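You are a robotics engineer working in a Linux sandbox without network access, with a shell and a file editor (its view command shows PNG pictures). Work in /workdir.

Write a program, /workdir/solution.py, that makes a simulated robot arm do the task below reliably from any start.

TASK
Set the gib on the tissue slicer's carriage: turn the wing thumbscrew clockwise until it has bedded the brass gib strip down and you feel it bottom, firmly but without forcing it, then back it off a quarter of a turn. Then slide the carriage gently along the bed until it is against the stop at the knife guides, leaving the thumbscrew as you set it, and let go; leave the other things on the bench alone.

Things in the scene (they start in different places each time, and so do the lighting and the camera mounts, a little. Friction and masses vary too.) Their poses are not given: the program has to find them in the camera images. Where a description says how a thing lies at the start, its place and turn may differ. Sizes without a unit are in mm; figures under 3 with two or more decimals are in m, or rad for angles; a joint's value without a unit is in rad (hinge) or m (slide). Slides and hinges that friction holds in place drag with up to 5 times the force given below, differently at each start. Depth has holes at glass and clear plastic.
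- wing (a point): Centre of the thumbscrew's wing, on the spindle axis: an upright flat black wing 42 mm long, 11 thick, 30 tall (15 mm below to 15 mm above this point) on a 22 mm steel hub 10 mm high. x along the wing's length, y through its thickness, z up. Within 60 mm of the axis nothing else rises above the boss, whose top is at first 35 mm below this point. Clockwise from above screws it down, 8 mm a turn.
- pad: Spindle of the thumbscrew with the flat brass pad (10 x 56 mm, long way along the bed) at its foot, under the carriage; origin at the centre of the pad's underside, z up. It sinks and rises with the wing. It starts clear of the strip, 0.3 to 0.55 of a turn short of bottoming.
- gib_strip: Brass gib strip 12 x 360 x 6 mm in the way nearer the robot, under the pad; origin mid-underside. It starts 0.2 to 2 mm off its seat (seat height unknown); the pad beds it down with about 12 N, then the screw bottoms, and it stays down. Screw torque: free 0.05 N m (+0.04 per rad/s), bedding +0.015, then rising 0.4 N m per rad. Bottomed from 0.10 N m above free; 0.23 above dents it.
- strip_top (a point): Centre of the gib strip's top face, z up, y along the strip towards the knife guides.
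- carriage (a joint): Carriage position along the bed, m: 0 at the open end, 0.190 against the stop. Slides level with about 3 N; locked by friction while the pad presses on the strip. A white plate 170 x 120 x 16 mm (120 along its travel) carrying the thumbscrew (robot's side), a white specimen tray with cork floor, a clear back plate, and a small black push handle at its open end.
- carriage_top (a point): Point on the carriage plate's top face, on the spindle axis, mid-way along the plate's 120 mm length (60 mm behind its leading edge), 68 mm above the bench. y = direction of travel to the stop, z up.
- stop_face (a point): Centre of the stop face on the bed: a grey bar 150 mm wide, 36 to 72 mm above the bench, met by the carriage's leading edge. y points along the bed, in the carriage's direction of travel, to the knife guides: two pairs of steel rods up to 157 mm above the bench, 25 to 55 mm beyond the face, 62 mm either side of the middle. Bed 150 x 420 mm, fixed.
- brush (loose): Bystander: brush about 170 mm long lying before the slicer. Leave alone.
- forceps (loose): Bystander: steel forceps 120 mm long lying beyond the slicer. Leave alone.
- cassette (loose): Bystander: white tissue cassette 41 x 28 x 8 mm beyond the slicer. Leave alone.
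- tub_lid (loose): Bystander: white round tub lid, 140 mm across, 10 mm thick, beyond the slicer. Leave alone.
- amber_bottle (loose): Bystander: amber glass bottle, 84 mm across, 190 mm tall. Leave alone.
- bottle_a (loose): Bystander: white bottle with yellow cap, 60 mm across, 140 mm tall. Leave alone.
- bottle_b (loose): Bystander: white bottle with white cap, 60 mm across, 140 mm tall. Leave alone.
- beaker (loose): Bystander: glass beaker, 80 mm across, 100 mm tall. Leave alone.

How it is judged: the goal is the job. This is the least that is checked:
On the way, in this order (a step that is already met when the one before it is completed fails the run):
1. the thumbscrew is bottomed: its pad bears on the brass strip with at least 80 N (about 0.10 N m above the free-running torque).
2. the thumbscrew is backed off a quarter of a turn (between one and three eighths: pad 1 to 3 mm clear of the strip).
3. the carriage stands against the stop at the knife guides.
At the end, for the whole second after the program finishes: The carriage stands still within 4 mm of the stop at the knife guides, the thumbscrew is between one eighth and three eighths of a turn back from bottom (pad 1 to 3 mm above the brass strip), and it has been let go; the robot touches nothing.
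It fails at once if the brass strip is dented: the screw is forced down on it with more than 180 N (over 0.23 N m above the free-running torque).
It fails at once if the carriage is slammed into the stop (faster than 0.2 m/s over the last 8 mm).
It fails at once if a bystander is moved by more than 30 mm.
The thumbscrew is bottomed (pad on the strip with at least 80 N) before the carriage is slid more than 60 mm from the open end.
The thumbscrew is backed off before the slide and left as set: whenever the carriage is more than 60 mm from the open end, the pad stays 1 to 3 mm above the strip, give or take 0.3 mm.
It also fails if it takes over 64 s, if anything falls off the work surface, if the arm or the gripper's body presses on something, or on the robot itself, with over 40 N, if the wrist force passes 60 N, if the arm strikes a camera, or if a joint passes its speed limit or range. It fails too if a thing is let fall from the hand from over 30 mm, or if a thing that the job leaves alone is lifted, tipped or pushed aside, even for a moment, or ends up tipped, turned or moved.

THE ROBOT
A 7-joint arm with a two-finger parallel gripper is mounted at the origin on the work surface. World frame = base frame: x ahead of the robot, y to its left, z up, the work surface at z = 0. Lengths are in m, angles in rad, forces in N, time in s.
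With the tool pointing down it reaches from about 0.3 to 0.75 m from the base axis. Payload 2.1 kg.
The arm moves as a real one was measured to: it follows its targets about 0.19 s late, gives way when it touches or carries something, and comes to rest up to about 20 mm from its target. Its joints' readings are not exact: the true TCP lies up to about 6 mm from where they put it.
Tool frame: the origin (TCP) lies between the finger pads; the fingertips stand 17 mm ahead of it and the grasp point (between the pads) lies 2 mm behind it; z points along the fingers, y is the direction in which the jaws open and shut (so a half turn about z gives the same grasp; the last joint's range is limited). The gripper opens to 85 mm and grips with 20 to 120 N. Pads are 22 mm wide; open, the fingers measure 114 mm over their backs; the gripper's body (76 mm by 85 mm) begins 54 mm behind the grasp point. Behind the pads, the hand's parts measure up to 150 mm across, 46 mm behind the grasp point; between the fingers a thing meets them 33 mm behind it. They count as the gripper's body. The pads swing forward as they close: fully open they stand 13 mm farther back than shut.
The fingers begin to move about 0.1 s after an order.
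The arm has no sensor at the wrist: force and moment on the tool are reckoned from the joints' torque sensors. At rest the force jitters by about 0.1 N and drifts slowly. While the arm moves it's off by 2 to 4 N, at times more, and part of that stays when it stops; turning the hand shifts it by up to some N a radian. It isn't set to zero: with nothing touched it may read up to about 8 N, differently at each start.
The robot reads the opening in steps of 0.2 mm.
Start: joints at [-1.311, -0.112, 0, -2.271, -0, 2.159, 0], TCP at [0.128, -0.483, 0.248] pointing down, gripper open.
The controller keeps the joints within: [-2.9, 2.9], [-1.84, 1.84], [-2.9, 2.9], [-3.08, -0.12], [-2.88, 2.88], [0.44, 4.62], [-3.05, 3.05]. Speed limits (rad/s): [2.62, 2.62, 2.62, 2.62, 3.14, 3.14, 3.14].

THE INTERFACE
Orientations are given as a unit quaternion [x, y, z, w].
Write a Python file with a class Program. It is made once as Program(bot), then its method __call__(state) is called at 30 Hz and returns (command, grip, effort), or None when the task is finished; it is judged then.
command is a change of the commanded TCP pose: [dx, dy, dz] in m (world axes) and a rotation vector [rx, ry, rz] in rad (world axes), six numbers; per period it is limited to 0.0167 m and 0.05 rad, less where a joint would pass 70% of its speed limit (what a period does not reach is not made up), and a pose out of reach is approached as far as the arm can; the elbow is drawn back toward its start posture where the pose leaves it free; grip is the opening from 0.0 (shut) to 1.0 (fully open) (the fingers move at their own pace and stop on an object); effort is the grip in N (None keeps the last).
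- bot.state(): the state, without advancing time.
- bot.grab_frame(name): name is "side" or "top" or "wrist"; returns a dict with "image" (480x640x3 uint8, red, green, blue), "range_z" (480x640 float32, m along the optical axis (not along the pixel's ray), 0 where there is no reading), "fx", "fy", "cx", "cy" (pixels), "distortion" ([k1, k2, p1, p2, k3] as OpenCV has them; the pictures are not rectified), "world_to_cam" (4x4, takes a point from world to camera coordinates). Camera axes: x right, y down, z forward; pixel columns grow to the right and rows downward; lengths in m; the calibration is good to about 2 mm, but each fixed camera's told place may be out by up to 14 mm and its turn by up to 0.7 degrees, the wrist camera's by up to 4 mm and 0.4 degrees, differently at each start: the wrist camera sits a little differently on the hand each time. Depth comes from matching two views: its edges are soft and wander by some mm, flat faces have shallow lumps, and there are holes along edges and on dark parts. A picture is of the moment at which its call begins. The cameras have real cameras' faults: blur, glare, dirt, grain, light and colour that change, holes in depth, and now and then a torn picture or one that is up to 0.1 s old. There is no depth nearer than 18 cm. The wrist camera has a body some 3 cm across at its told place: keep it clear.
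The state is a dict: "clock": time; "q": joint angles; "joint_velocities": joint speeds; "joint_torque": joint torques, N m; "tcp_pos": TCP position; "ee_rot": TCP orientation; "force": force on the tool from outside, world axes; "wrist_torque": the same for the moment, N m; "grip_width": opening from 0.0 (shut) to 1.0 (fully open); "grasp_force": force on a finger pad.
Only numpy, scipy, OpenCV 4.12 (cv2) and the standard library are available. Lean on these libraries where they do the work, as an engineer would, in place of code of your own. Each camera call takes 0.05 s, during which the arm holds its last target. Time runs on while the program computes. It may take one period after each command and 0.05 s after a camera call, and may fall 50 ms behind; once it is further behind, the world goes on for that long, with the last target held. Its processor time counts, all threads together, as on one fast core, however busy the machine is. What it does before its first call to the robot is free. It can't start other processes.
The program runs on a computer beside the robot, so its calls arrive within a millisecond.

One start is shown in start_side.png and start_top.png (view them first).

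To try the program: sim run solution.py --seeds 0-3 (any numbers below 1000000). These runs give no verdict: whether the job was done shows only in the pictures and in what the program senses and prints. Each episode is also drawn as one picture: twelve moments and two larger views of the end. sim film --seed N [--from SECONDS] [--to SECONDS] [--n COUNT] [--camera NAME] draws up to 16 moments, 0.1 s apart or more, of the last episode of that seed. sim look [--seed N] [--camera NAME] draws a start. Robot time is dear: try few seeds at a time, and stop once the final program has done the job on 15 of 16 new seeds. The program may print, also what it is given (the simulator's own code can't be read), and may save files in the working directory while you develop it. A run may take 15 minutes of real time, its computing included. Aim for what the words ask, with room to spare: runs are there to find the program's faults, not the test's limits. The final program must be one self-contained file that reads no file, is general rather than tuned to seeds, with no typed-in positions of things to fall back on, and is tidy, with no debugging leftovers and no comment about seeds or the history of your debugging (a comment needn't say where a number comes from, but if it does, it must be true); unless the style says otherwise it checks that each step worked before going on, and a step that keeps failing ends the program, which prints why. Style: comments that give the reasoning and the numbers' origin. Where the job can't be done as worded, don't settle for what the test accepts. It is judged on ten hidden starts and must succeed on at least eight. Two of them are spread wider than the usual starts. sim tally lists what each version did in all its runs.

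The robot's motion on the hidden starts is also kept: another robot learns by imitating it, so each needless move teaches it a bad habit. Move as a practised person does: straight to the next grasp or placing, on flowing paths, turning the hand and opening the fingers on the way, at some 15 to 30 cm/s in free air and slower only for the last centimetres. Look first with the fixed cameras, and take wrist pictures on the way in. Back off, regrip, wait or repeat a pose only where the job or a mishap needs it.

View /workdir/start_side.png

View /workdir/start_top.png

```bash
cd /workdir; ls -la; sim --help; sim run --help; sim film --help; sim look --help; nproc; python3 -c "import cv2,scipy,numpy;print(cv2.__version__,scipy.__version__,numpy.__version__)"; python3 -c "import matplotlib"
```

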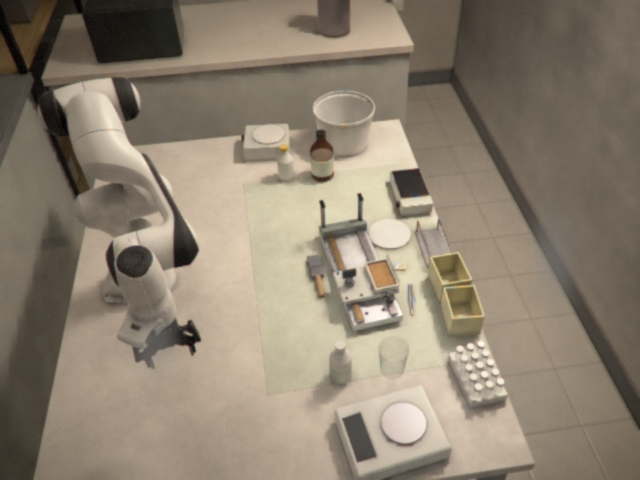

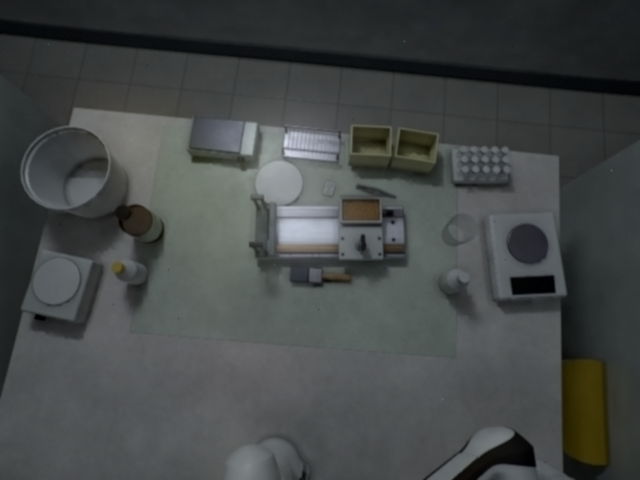

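```text
total 696
drwxr-xr-x  3 agent agent   4096 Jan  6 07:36 .
drwxr-xr-x 23 root  root    4096 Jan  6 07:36 ..
drwxr-xr-x  2 agent agent   4096 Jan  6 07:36 pics
-rw-r--r--  1 agent agent 393244 Jan  1  1970 start_side.png
-rw-r--r--  1 agent agent 301145 Jan  1  1970 start_top.png
usage: sim [-h] {run,look,film,tally} ...

positional arguments:
  {run,look,film,tally}

options:
  -h, --help            show this help message and exit
usage: sim run [-h] [--seeds SEEDS] [--film] program

positional arguments:
  program

options:
  -h, --help     show this help message and exit
  --seeds SEEDS
  --film
usage: sim film [-h] [--seed SEED] [--from START] [--to STOP] [--n N]
                [--camera CAMERA]

options:
  -h, --help       show this help message and exit
  --seed SEED
  --from START
  --to STOP
  --n N
  --camera CAMERA
usage: sim look [-h] [--seed SEED] [--camera CAMERA]

options:
  -h, --help       show this help message and exit
  --seed SEED
  --camera CAMERA
4
4.12.0 1.16.1 2.3.5
Traceback (most recent call last):
  File "<string>", line 1, in <module>
    import matplotlib
ModuleNotFoundError: No module named 'matplotlib'
```

```bash
cd /workdir; mkdir -p dev data; cat > dev/cap.py <<'E'
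import numpy as np, pickle, time, os
class Program:
    def __init__(s,bot):
        s.bot=bot
    def __call__(s,st):
        d={n:s.bot.grab_frame(n) for n in ('side','top','wrist')}
        d['top2']=s.bot.grab_frame('top')
        d['st']=st
        k=len([f for f in os.listdir('/workdir/data') if f.startswith('cap')])
        pickle.dump(d,open(f'/workdir/data/cap{k}.pkl','wb'))
        np.set_printoptions(precision=4,suppress=True)
        if k==0:
            print(st)
            for n in ('side','top','wrist'): print(n,{a:b for a,b in d[n].items() if a not in('image','range_z')})
        return None
E
sim run dev/cap.py --seeds 0; ls data pics; sim tally
```

```text
seed 0: ran (1.5 s)
  peaks (forces smoothed over 0.04 s; joint_speed as a share of its limit): {'wrist_N': 0.04, 'joint_speed': 0.0}
  printed:
    {'clock': 0.0, 'q': array([-1.311 , -0.1039,  0.0001, -2.2733, -0.    ,  2.1588,  0.0001]), 'joint_velocities': array([-0.0013, -0.0006, -0.001 ,  0.    ,  0.0005,  0.0019, -0.0001]), 'joint_torque': array([ -1.3593, -29.7732,  -1.419 ,  25.7611,   0.358 ,   3.3267,
             0.1277]), 'tcp_pos': array([ 0.128 , -0.4815,  0.2433]), 'ee_rot': array([ 0.7927, -0.6096, -0.0042, -0.0032]), 'force': array([ 2.137 ,  1.833 , -2.9252]), 'wrist_torque': array([ 0.3025, -0.2264,  0.078 ]), 'grasp_force': 0.0, 'grip_width': 0.9998009367681499}
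    side {'fx': 605.0666666666666, 'fy': 605.0666666666666, 'cx': 336.3, 'cy': 253.76666666666665, 'distortion': array([-0.0024,  0.    ,  0.    ,  0.    ,  0.    ]), 'world_to_cam': array([[ 0.9929, -0.1187, -0.0002, -0.5784],
           [-0.0843, -0.7035, -0.7057,  0.068 ],
           [ 0.0836,  0.7007, -0.7086,  1.8672],
           [ 0.    ,  0.    ,  0.    ,  1.    ]])}
    top {'fx': 439.52, 'fy': 439.52, 'cx': 319.5, 'cy': 239.5, 'distortion': array([-0.05,  0.06,  0.  ,  0.  ,  0.  ]), 'world_to_cam': array([[-0.0306, -0.9995, -0.0029, -0.0527],
           [-0.9765,  0.0305, -0.2133,  0.5956],
           [ 0.2133, -0.0037, -0.977 ,  1.1104],
           [ 0.    ,  0.    ,  0.    ,  1.    ]])}
    wrist {'fx': 454.0933333333333, 'fy': 454.0933333333333, 'cx': 312.5933333333333, 'cy': 238.37333333333333, 'distortion': array([0., 0., 0., 0., 0.]), 'world_to_cam': array([[ 0.9665,  0.2568, -0.0007,  0.005 ],
           [ 0.2465, -0.9268,  0.2833, -0.5112],
           [ 0.0721, -0.274 , -0.959 ,  0.2349],
           [ 0.    ,  0.    ,  0.    ,  1.    ]])}
1 run
data:
cap0.pkl

pics:
version 1, dev/cap.py: 1 runs, on seeds 0; peak wrist force 0 N, highest fall 0 mm, largest shift of a thing to be left alone 0 mm
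The program as it stands hasn't run.
```

```bash
cd /workdir; sim run dev/cap.py --seeds 1-7 | grep -v '^  '; cat > dev/v.py <<'E'
import pickle,cv2,numpy as np,sys
from scipy.spatial.transform import Rotation as R
np.set_printoptions(precision=4,suppress=True)
def cloud(f):
    K=np.array([[f['fx'],0,f['cx']],[0,f['fy'],f['cy']],[0,0,1]])
    u,v=np.meshgrid(np.arange(640.),np.arange(480.))
    n=cv2.undistortPoints(np.stack([u,v],-1).reshape(-1,1,2),K,np.array(f['distortion'])).reshape(480,640,2)
    z=f['range_z'];P=np.dstack([n*z[...,None],z]);T=np.linalg.inv(f['world_to_cam'])
    return P@T[:3,:3].T+T[:3,3]
if __name__=='__main__':
  rows=[]
  for k in range(8):
    d=pickle.load(open(f'data/cap{k}.pkl','rb'))
    f=d['top'];P=cloud(f)
    h=cv2.applyColorMap(np.clip((P[...,2]+.02)/.2*255,0,255).astype(np.uint8),cv2.COLORMAP_TURBO);h[f['range_z']==0]=0
    im=f['image'][...,::-1]
    rows.append(np.hstack([cv2.resize(a[130:330,190:470],None,fx=1.7,fy=1.7,interpolation=cv2.INTER_CUBIC) for a in (im,h)]))
    Tt=np.eye(4);Tt[:3,:3]=R.from_quat(d['st']['ee_rot']).as_matrix();Tt[:3,3]=d['st']['tcp_pos']
    print((np.linalg.inv(Tt)@np.linalg.inv(d['wrist']['world_to_cam']))[:3].ravel(), d['st']['force'])
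  cv2.imwrite('a.png',np.vstack([np.hstack(rows[i:i+2]) for i in range(0,8,2)]))
  d=pickle.load(open(f'data/cap0.pkl','rb'));cv2.imwrite('b.png',d['wrist']['image'][...,::-1])
E
python3 dev/v.py
```

View /workdir/a.png

View /workdir/b.png

```text
seed 1: ran (1.5 s)
seed 2: ran (1.5 s)
seed 3: ran (1.5 s)
seed 4: ran (1.5 s)
seed 5: ran (1.5 s)
seed 6: ran (1.5 s)
seed 7: ran (1.5 s)
7 run
[ 0.0001  0.956   0.2935 -0.0758 -1.     -0.0001  0.0007  0.0048  0.0007
 -0.2935  0.956  -0.126 ] [ 2.137   1.833  -2.9252]
[ 0.0002  0.956   0.2934 -0.0758 -1.     -0.      0.0007  0.0048  0.0007
 -0.2934  0.956  -0.126 ] [-4.5988 -1.3621 -0.8292]
[ 0.0001  0.956   0.2934 -0.0758 -1.     -0.0002  0.0007  0.0048  0.0007
 -0.2934  0.956  -0.126 ] [1.3582 1.0691 2.2256]
[ 0.0002  0.956   0.2934 -0.0758 -1.     -0.      0.0007  0.0048  0.0006
 -0.2934  0.956  -0.126 ] [-0.1801  0.0494 -2.9419]
[ 0.0001  0.956   0.2934 -0.0758 -1.     -0.0001  0.0007  0.0048  0.0007
 -0.2934  0.956  -0.126 ] [-0.3554 -3.369  -0.7981]
[ 0.0002  0.956   0.2935 -0.0758 -1.     -0.      0.0007  0.0048  0.0007
 -0.2935  0.956  -0.126 ] [-0.5266 -1.8117 -0.6963]
[ 0.0001  0.956   0.2934 -0.0758 -1.     -0.0001  0.0006  0.0048  0.0006
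 -0.2934  0.956  -0.126 ] [-0.0177  3.1611  0.1639]
[ 0.0001  0.9559  0.2935 -0.0758 -1.     -0.0001  0.0007  0.0048  0.0007
 -0.2935  0.9559 -0.126 ] [ 0.8067 -2.0848 -0.0397]
```

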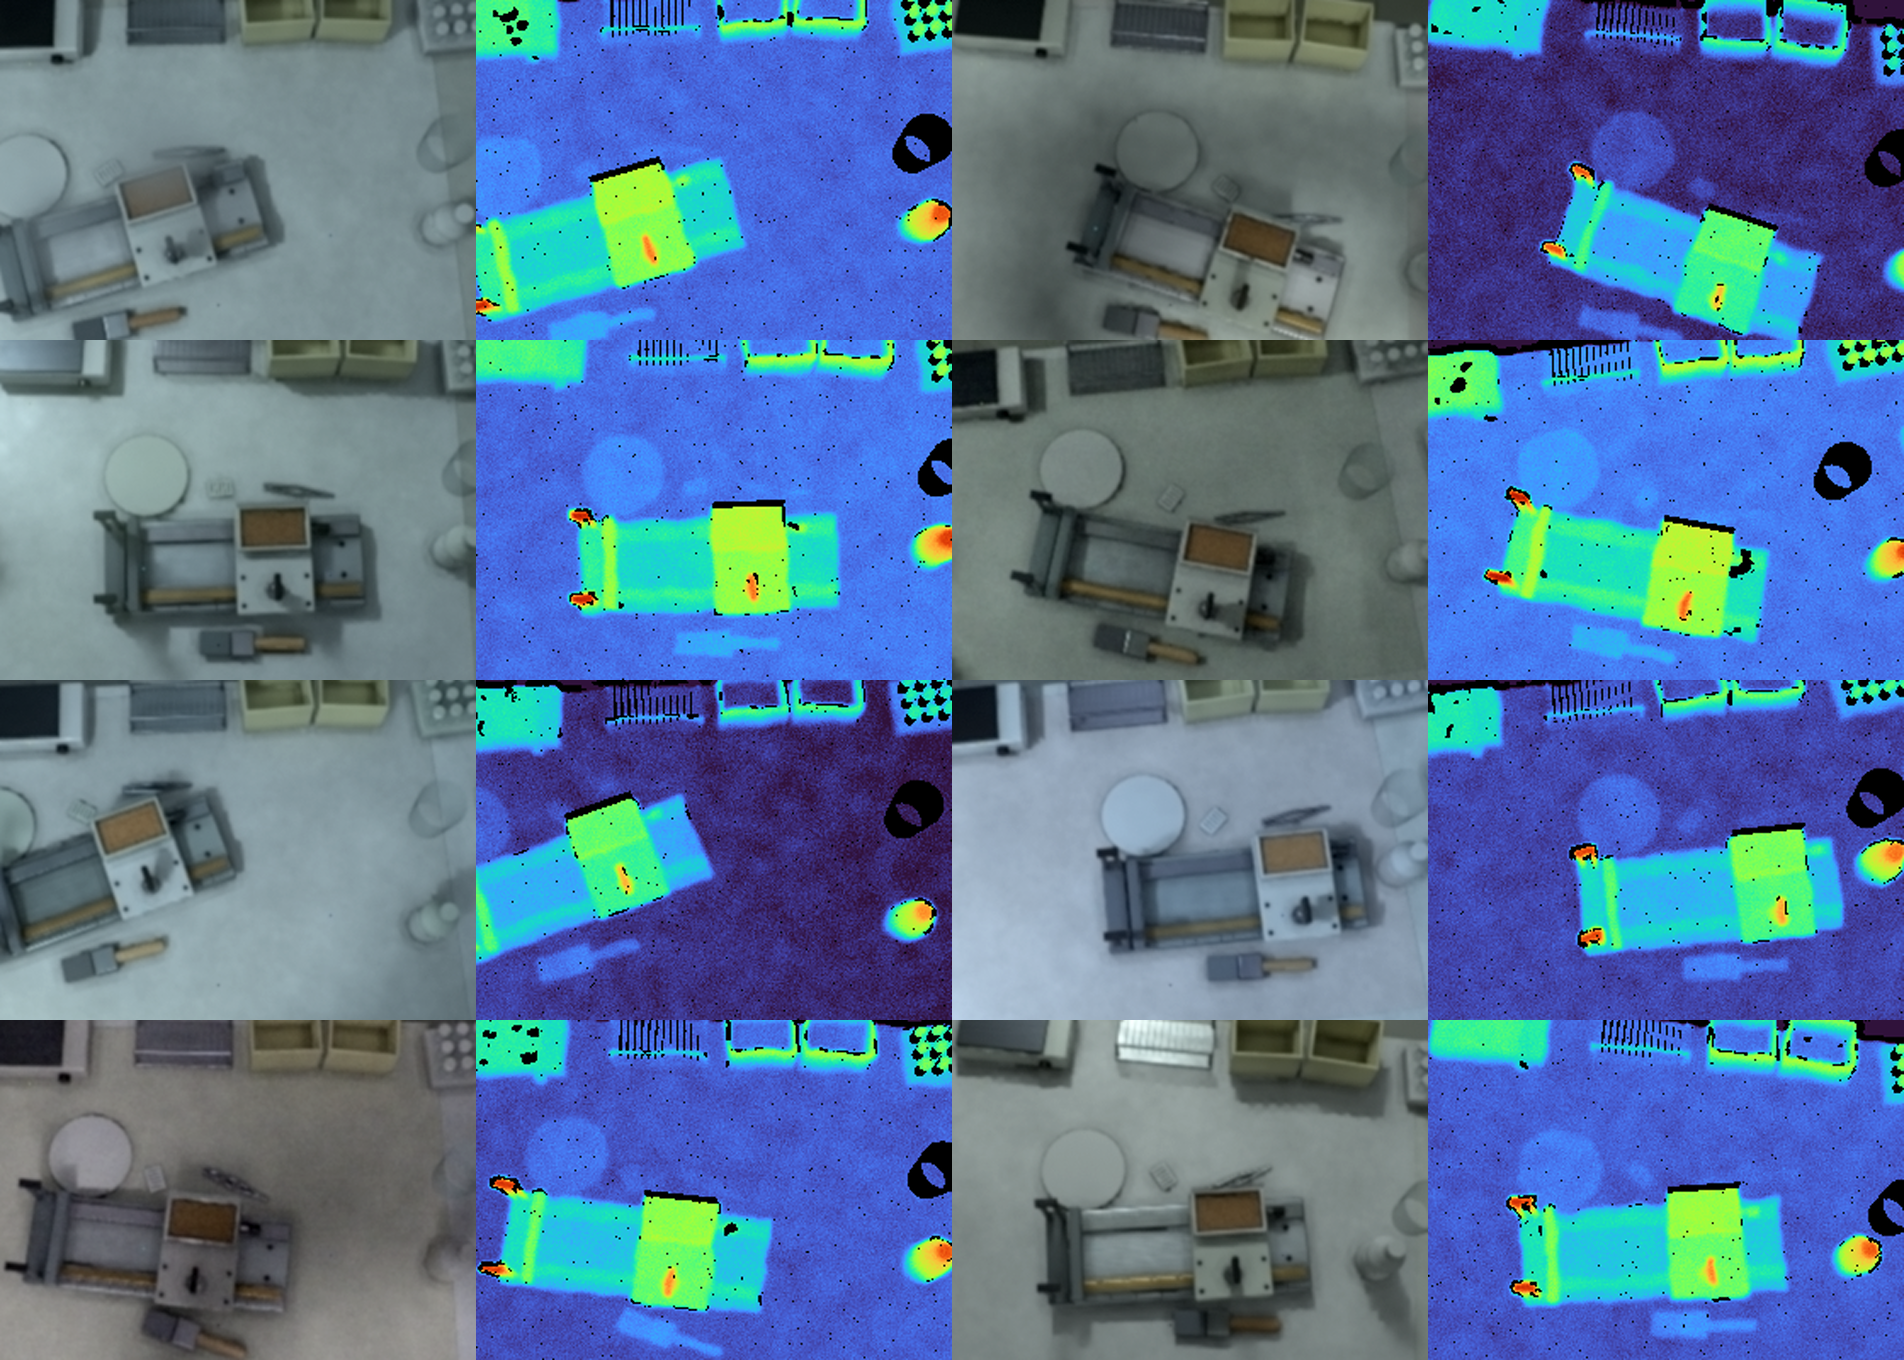

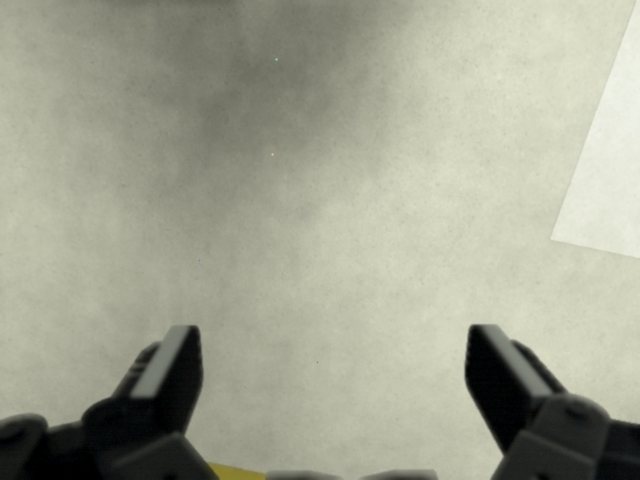

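```bash
cd /workdir; cat > dev/g.py <<'E'
import sys;sys.path.insert(0,'dev')
from v import *
from scipy import ndimage as ni
out=[]
for k in range(8):
    d=pickle.load(open(f'data/cap{k}.pkl','rb'));f=d['top'];P=cloud(f)[f['range_z']>0]
    P=P[(P[:,0]>.2)&(P[:,0]<.9)&(abs(P[:,1])<.5)]
    m=abs(P[:,2])<.03
    for t in(.012,.006,.004):
        A=np.c_[P[:,:2],np.ones(len(P))];c=np.linalg.lstsq(A[m],P[m,2],rcond=None)[0];h=P[:,2]-A@c;m=abs(h)<t
    s=.004;ij=((P[:,:2]-[.2,-.5])/s).astype(int);H=np.zeros((176,251));np.maximum.at(H,tuple(ij.T),h)
    L,n=ni.label(ni.binary_closing(H>.025));l=np.argmax(np.bincount(L.ravel())[1:])+1
    sel=(L[tuple(ij.T)]==l)&(h>.025);Q=P[sel];hq=h[sel]
    (cx,cy),(w,hh),a=cv2.minAreaRect(Q[hq<.055,:2].astype(np.float32))
    a=np.radians(a+(90 if w<hh else 0));u=np.array([np.cos(a),np.sin(a)]);u*=np.sign(u[1]);v=np.array([u[1],-u[0]])
    B=np.c_[(P[:,:2]-[cx,cy])@v,(P[:,:2]-[cx,cy])@u,h]
    W=B[(abs(B[:,0])<.09)&(B[:,1]<.05)&(B[:,1]>-.2)&(h>.1)]
    print(k,c,np.round([cx,cy,w,hh,np.degrees(np.arctan2(u[1],u[0]))],3),W.mean(0),np.percentile(W[:,2],90))
    out.append(B)
B=np.vstack(out);B=B[(abs(B[:,0])<.12)&(abs(B[:,1])<.24)]
ij=((B[:,:2]+[.12,.24])/.008).astype(int);lab=ij[:,0]*60+ij[:,1]
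M=np.array(ni.median(B[:,2],lab,np.arange(1800))).reshape(30,60)
np.set_printoptions(linewidth=250,threshold=100000);print((M.T*1000).round().astype(int))
E
python3 dev/g.py
```

```text
0 [-0.0017  0.0026  0.0062] [  0.522   0.085   0.173   0.438 102.614] [-0.0504 -0.074   0.1154] 0.12428367358491983
1 [-0.0026  0.0005 -0.0108] [ 0.481 -0.11   0.433  0.174 76.219] [-0.051  -0.0707  0.115 ] 0.12457148602234486
2 [-0.001  -0.0082  0.0075] [ 0.519 -0.06   0.173  0.442 91.113] [-0.0519 -0.0743  0.1156] 0.12409520450957076
3 [0.007  0.0028 0.0065] [ 0.537 -0.035  0.43   0.173 72.44 ] [-0.0512 -0.0913  0.1161] 0.12680025031951705
4 [-0.0007  0.0112 -0.0108] [  0.585   0.157   0.177   0.429 107.938] [-0.0562 -0.0775  0.1161] 0.12525510759112482
5 [ 0.0009  0.0004 -0.0059] [ 0.534 -0.163  0.178  0.423 90.037] [-0.0556 -0.0925  0.1163] 0.12579266928521776
6 [ 0.0029 -0.0079 -0.0032] [ 0.521  0.028  0.433  0.166 83.689] [-0.0491 -0.0691  0.1165] 0.12722905953025707
7 [ 0.0098 -0.0014 -0.0051] [  0.523  -0.053   0.176   0.436 100.294] [-0.054  -0.0879  0.1164] 0.1261295472723697
[[  0   0   0   0   0   0  -1   0   0   0   0   0   0   0  -1  -1  -1  -1   0   0   0   0   0   1   1   0   0  -1   0   1]
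 [  0   1  -1   0   0   0   0   0   1   1   1   2   1   0   1   0   1   0   0   1   2   1   1   2   2   1   0   0   0   0]
 [  0   0   0   0   0   4  10  11  11  10  11   9  11   9  12  11  11  10   9   8  11   8  10  12  10   4   0   0   0   0]
 [  0   0   0  -1   1   8  28  33  37  37  32  29  31  30  31  31  31  31  31  31  35  36  36  32  25   7   0   0   0   1]
 [  1   0   0  -1   0  14  35  40  46  46  38  34  35  35  34  35  34  35  35  37  42  44  41  36  27   7   1   0   0   1]
 [  0   0   0  -1   0  14  34  41  47  47  38  35  35  35  35  35  35  35  35  37  43  45  42  35  26   4   1   1   1   1]
 [  0   0   0   1   0  11  35  41  48  46  40  36  36  35  35  36  35  35  36  38  43  45  42  37  23   5   1   0   1   1]
 [  0   0   0  -1   0  12  35  41  48  48  40  37  36  36  36  36  35  35  35  38  41  45  43  35  20   5   1   1   1   1]
 [  1   0   0   0   0   9  34  42  49  48  41  37  36  36  36  36  36  35  34  39  45  47  43  34  25   5   2   1   1   2]
 [  0   0   0   0   1  12  35  43  48  47  41  38  36  35  36  36  36  36  35  42  55  52  44  35  24   8   3   1   2   2]
 [  1   1   0   0   2  24  37  45  49  49  42  37  36  35  37  37  37  36  37  42  57  58  49  37  29  10   3   1   1   2]
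 [  0   1   0   1   5  30  38  48  51  49  47  38  37  38  37  36  38  37  37  45  61  68  57  47  33   8   2   0   1   2]
 [  1   0   0   1  16  44  52  54  54  55  56  50  44  43  53  51  51  43  47  48  59  63  68  62  48  13   3   2   2   3]
 [  0   0   1   1  38  66  67  67  66  66  65  65  65  66  66  65  71  72  72  72  65  73  75  76  78  23   5   5   3   3]
 [  1   0   1   1  48  67  68  66  67  67  68  68  68  67  68  68  73  76  75  75  76  75  75  76  77  70  38   9   5   4]
 [  0   0   0   1  52  67  67  67  68  68  68  67  67  68  68  69  76  77  77  76  75  76  77  77  77  77  -5  19   3   3]
 [  1   0  -1   1  52  67  68  68  68  68  68  68  67  67  68  69  76  77  76  76  76  76  76  77  79  79  -5  -5   5   4]
 [  1  -1   0   1  50  67  69  68  69  68  70  67  68  68  67  69  77  78  77  76  76  76  77  77  79  82  -5  -5   5   4]
 [  2   0   0   0  47  67  72  70  74  71  70  69  68  67  68  69  76  77  77  76  77  77  77  78  79  79  -5  -5   4   3]
 [  5   1  -1   1  42  67  74  89  94  84  75  70  69  68  68  69  77  77  76  77  77  77  77  78  78  77  -5  -5   3   2]
 [  3   0   1   0  47  67  80  84 107 103  90  71  70  68  68  69  76  77  77  77  77  77  76  77  77  76  -5  -5   1   1]
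 [  6   1   0   0  46  66  71  89  92  92  80  72  69  68  68  68  76  77  76  77  77  76  76  76  78  77  -5  -5   1   0]
 [  7   2   2   0  41  67  68  69  70  69  68  68  68  68  67  69  77  77  77  77  78  76  76  76  78  76  -5  -5   1  -1]
 [  8   1   1   0  49  67  68  68  68  67  67  67  66  67  68  69  75  77  76  77  77  76  76  75  77  75  -5   2   0   0]
 [ 10   2   0   0  45  67  68  67  67  67  68  67  68  67  67  68  76  76  76  77  76  76  77  76  77  75  13   3  -1  -1]
 [ 14   4   1   0  39  65  67  67  66  67  67  68  66  67  66  67  75  77  74  75  75  75  75  75  76  44   2   0  -1  -1]
 [ 14   5   1   1  23  63  64  65  65  66  67  66  66  66  68  66  73  75  75  75  74  74  75  76  76  10   1   1  -1  -1]
 [ 14   4   1   0  14  52  59  61  62  63  63  65  61  62  63  65  69  76  75  75  74  73  75  73  75   2   0  -2  -1   0]
 [ 14   8   3   1   4  32  40  49  50  48  41  39  39  41  40  41  45  42  50  49  51  50  46  38  24  11   0  -1   1   3]
 [ 15  12   4   1   1  25  38  45  48  45  37  36  37  38  37  38  37  37  37  41  45  45  39  34  20   4   1   1   2   4]
 [ 11   3   1   0   2  26  37  45  47  43  37  35  35  36  35  35  36  36  35  38  44  44  39  31  19   3   0   1   2   6]
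 [  4   1   1  -1   1  27  37  46  47  43  37  36  35  35  34  35  35  36  36  39  44  44  39  32  17   3   0   0   2   5]
 [ 11   2   1   0   1  27  37  46  48  44  37  36  36  35  35  35  35  35  36  40  43  44  38  30  15   2  -1  -1   0   4]
 [ 12   2   0   1   2  30  37  46  47  44  38  35  36  34  34  35  35  35  35  40  44  43  39  30  14   1  -1  -1   0   2]
 [ 14   4   1   0   2  29  38  45  48  44  37  35  35  35  35  34  35  35  35  40  44  43  37  29  14   2  -1  -1   0   0]
 [ 15   5   2   0   3  29  38  46  47  44  37  36  35  34  35  34  34  34  36  41  44  43  38  30  14   3  -1  -1   0  -1]
 [ 15   6   2   1   3  27  38  47  49  44  36  35  34  34  34  34  34  35  36  40  45  44  39  32  15   2   0  -1   0  -1]
 [ 10   2   1   0   2  28  37  45  49  43  35  35  34  35  33  35  34  35  37  42  45  44  39  32  15   4   0  -1  -1  -1]
 [  3   2   0  -1   3  29  37  44  48  44  36  34  35  35  34  35  35  35  36  41  44  45  40  32  17   3   0   0  -1  -1]
 [  1   1   1   1   2  24  37  44  47  43  36  34  35  35  35  34  34  35  36  41  45  44  38  32  18   2   0  -1   1   2]
 [  1   1   1   2   3  28  38  45  48  42  35  35  35  35  35  34  35  35  36  41  45  44  39  31  16   2   0   1   5   8]
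 [  0   1   1   0   3  28  38  45  47  42  37  35  35  35  35  35  35  35  35  40  45  44  39  31  15   1   0   4   8   8]
 [  1   0   1   0   3  30  38  45  48  43  36  35  35  35  35  34  35  34  35  40  43  43  38  29  15   2   2   7   9   9]
 [  1   1   0   1   3  30  39  44  47  44  37  35  35  35  35  35  35  35  36  40  45  43  38  29  11   3   6   8   8   9]
 [  0   0   0   0   3  28  38  45  48  43  36  35  35  35  34  35  34  35  36  42  45  44  37  30  11   6   8  10   8   8]
 [  0   1   0   0   2  29  38  45  48  43  36  34  35  34  35  35  34  34  35  41  45  42  37  29  13   8   9   9   9   9]
 [  1   1   1   0   3  28  38  46  48  42  37  35  34  35  35  35  35  34  36  42  44  42  37  28  14   9   9   8   8   9]
 [  0   1   0  -1   3  33  43  50  51  51  47  40  38  38  38  38  39  40  42  45  47  45  38  29  16   9   9   8   8   9]
 [  0   1   0   0   4  48  67  69  68  69  67  66  67  66  66  65  65  64  61  65  64  64  58  42  15   9   9   8   9   9]
 [  1   0   0   1   5  59  70  69  70  68  69  69  70  68  69  70  70  69  69  69  68  69  67  60  23  11   9   9   9  10]
 [  1   1   0   1   5  52  61  58  57  55  55  56  54  57  56  57  57  59  60  57  58  61  58  55  30  13   9  10  10  10]
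 [  0   0   1   0   8  50  97  60  52  49  49  49  50  49  49  49  49  49  47  47  50  71  69  54  28  12   9   9   9   9]
 [ -1   0   0   1   7  54 121 112  52  48  48  48  48  48  48  48  47  46  47  47  48  70  98  79  18  10   8   9   9   9]
 [  0   0  -1   0   7  49 124 144  62  48  48  47  47  47  48  47  47  47  47  48  49  68 112  83  35   8   5   6  10   9]
 [  0   0  -1   0   3  40 101 136  77  48  47  45  45  45  44  44  46  46  47  46  47  69  94 121  81  17   6   6   6   6]
 [  0   1  -1   0   1  20  73 117  41  31  39  33  32  36  34  35  36  38  36  35  36  40  88 113  79  53  13   3   3   2]
 [  0   0   0   0  -1   3  16  27  42  20   9   8   7   6   8   6   7   4   7  11   9   9  15  19  30  43  24   7   3   0]
 [  0   0   0   0   0   0   3  12  24  11   4   1   1   0   0   1   0   0   0   1   0   0   2   5   5  15  31  12   1   1]
 [  0   0   0   0   1   1   2   3   6   8   1   1   0   0  -1   0  -1  -1   0  -1   0   0   0   0   2   3   9   6   2   0]
 [  0   0   1   1   1   1   2   2   3   4   1   0   0   0   0   1   0   1   0  -1  -1  -1  -2   0  -1   0   0   1   0   0]]
```

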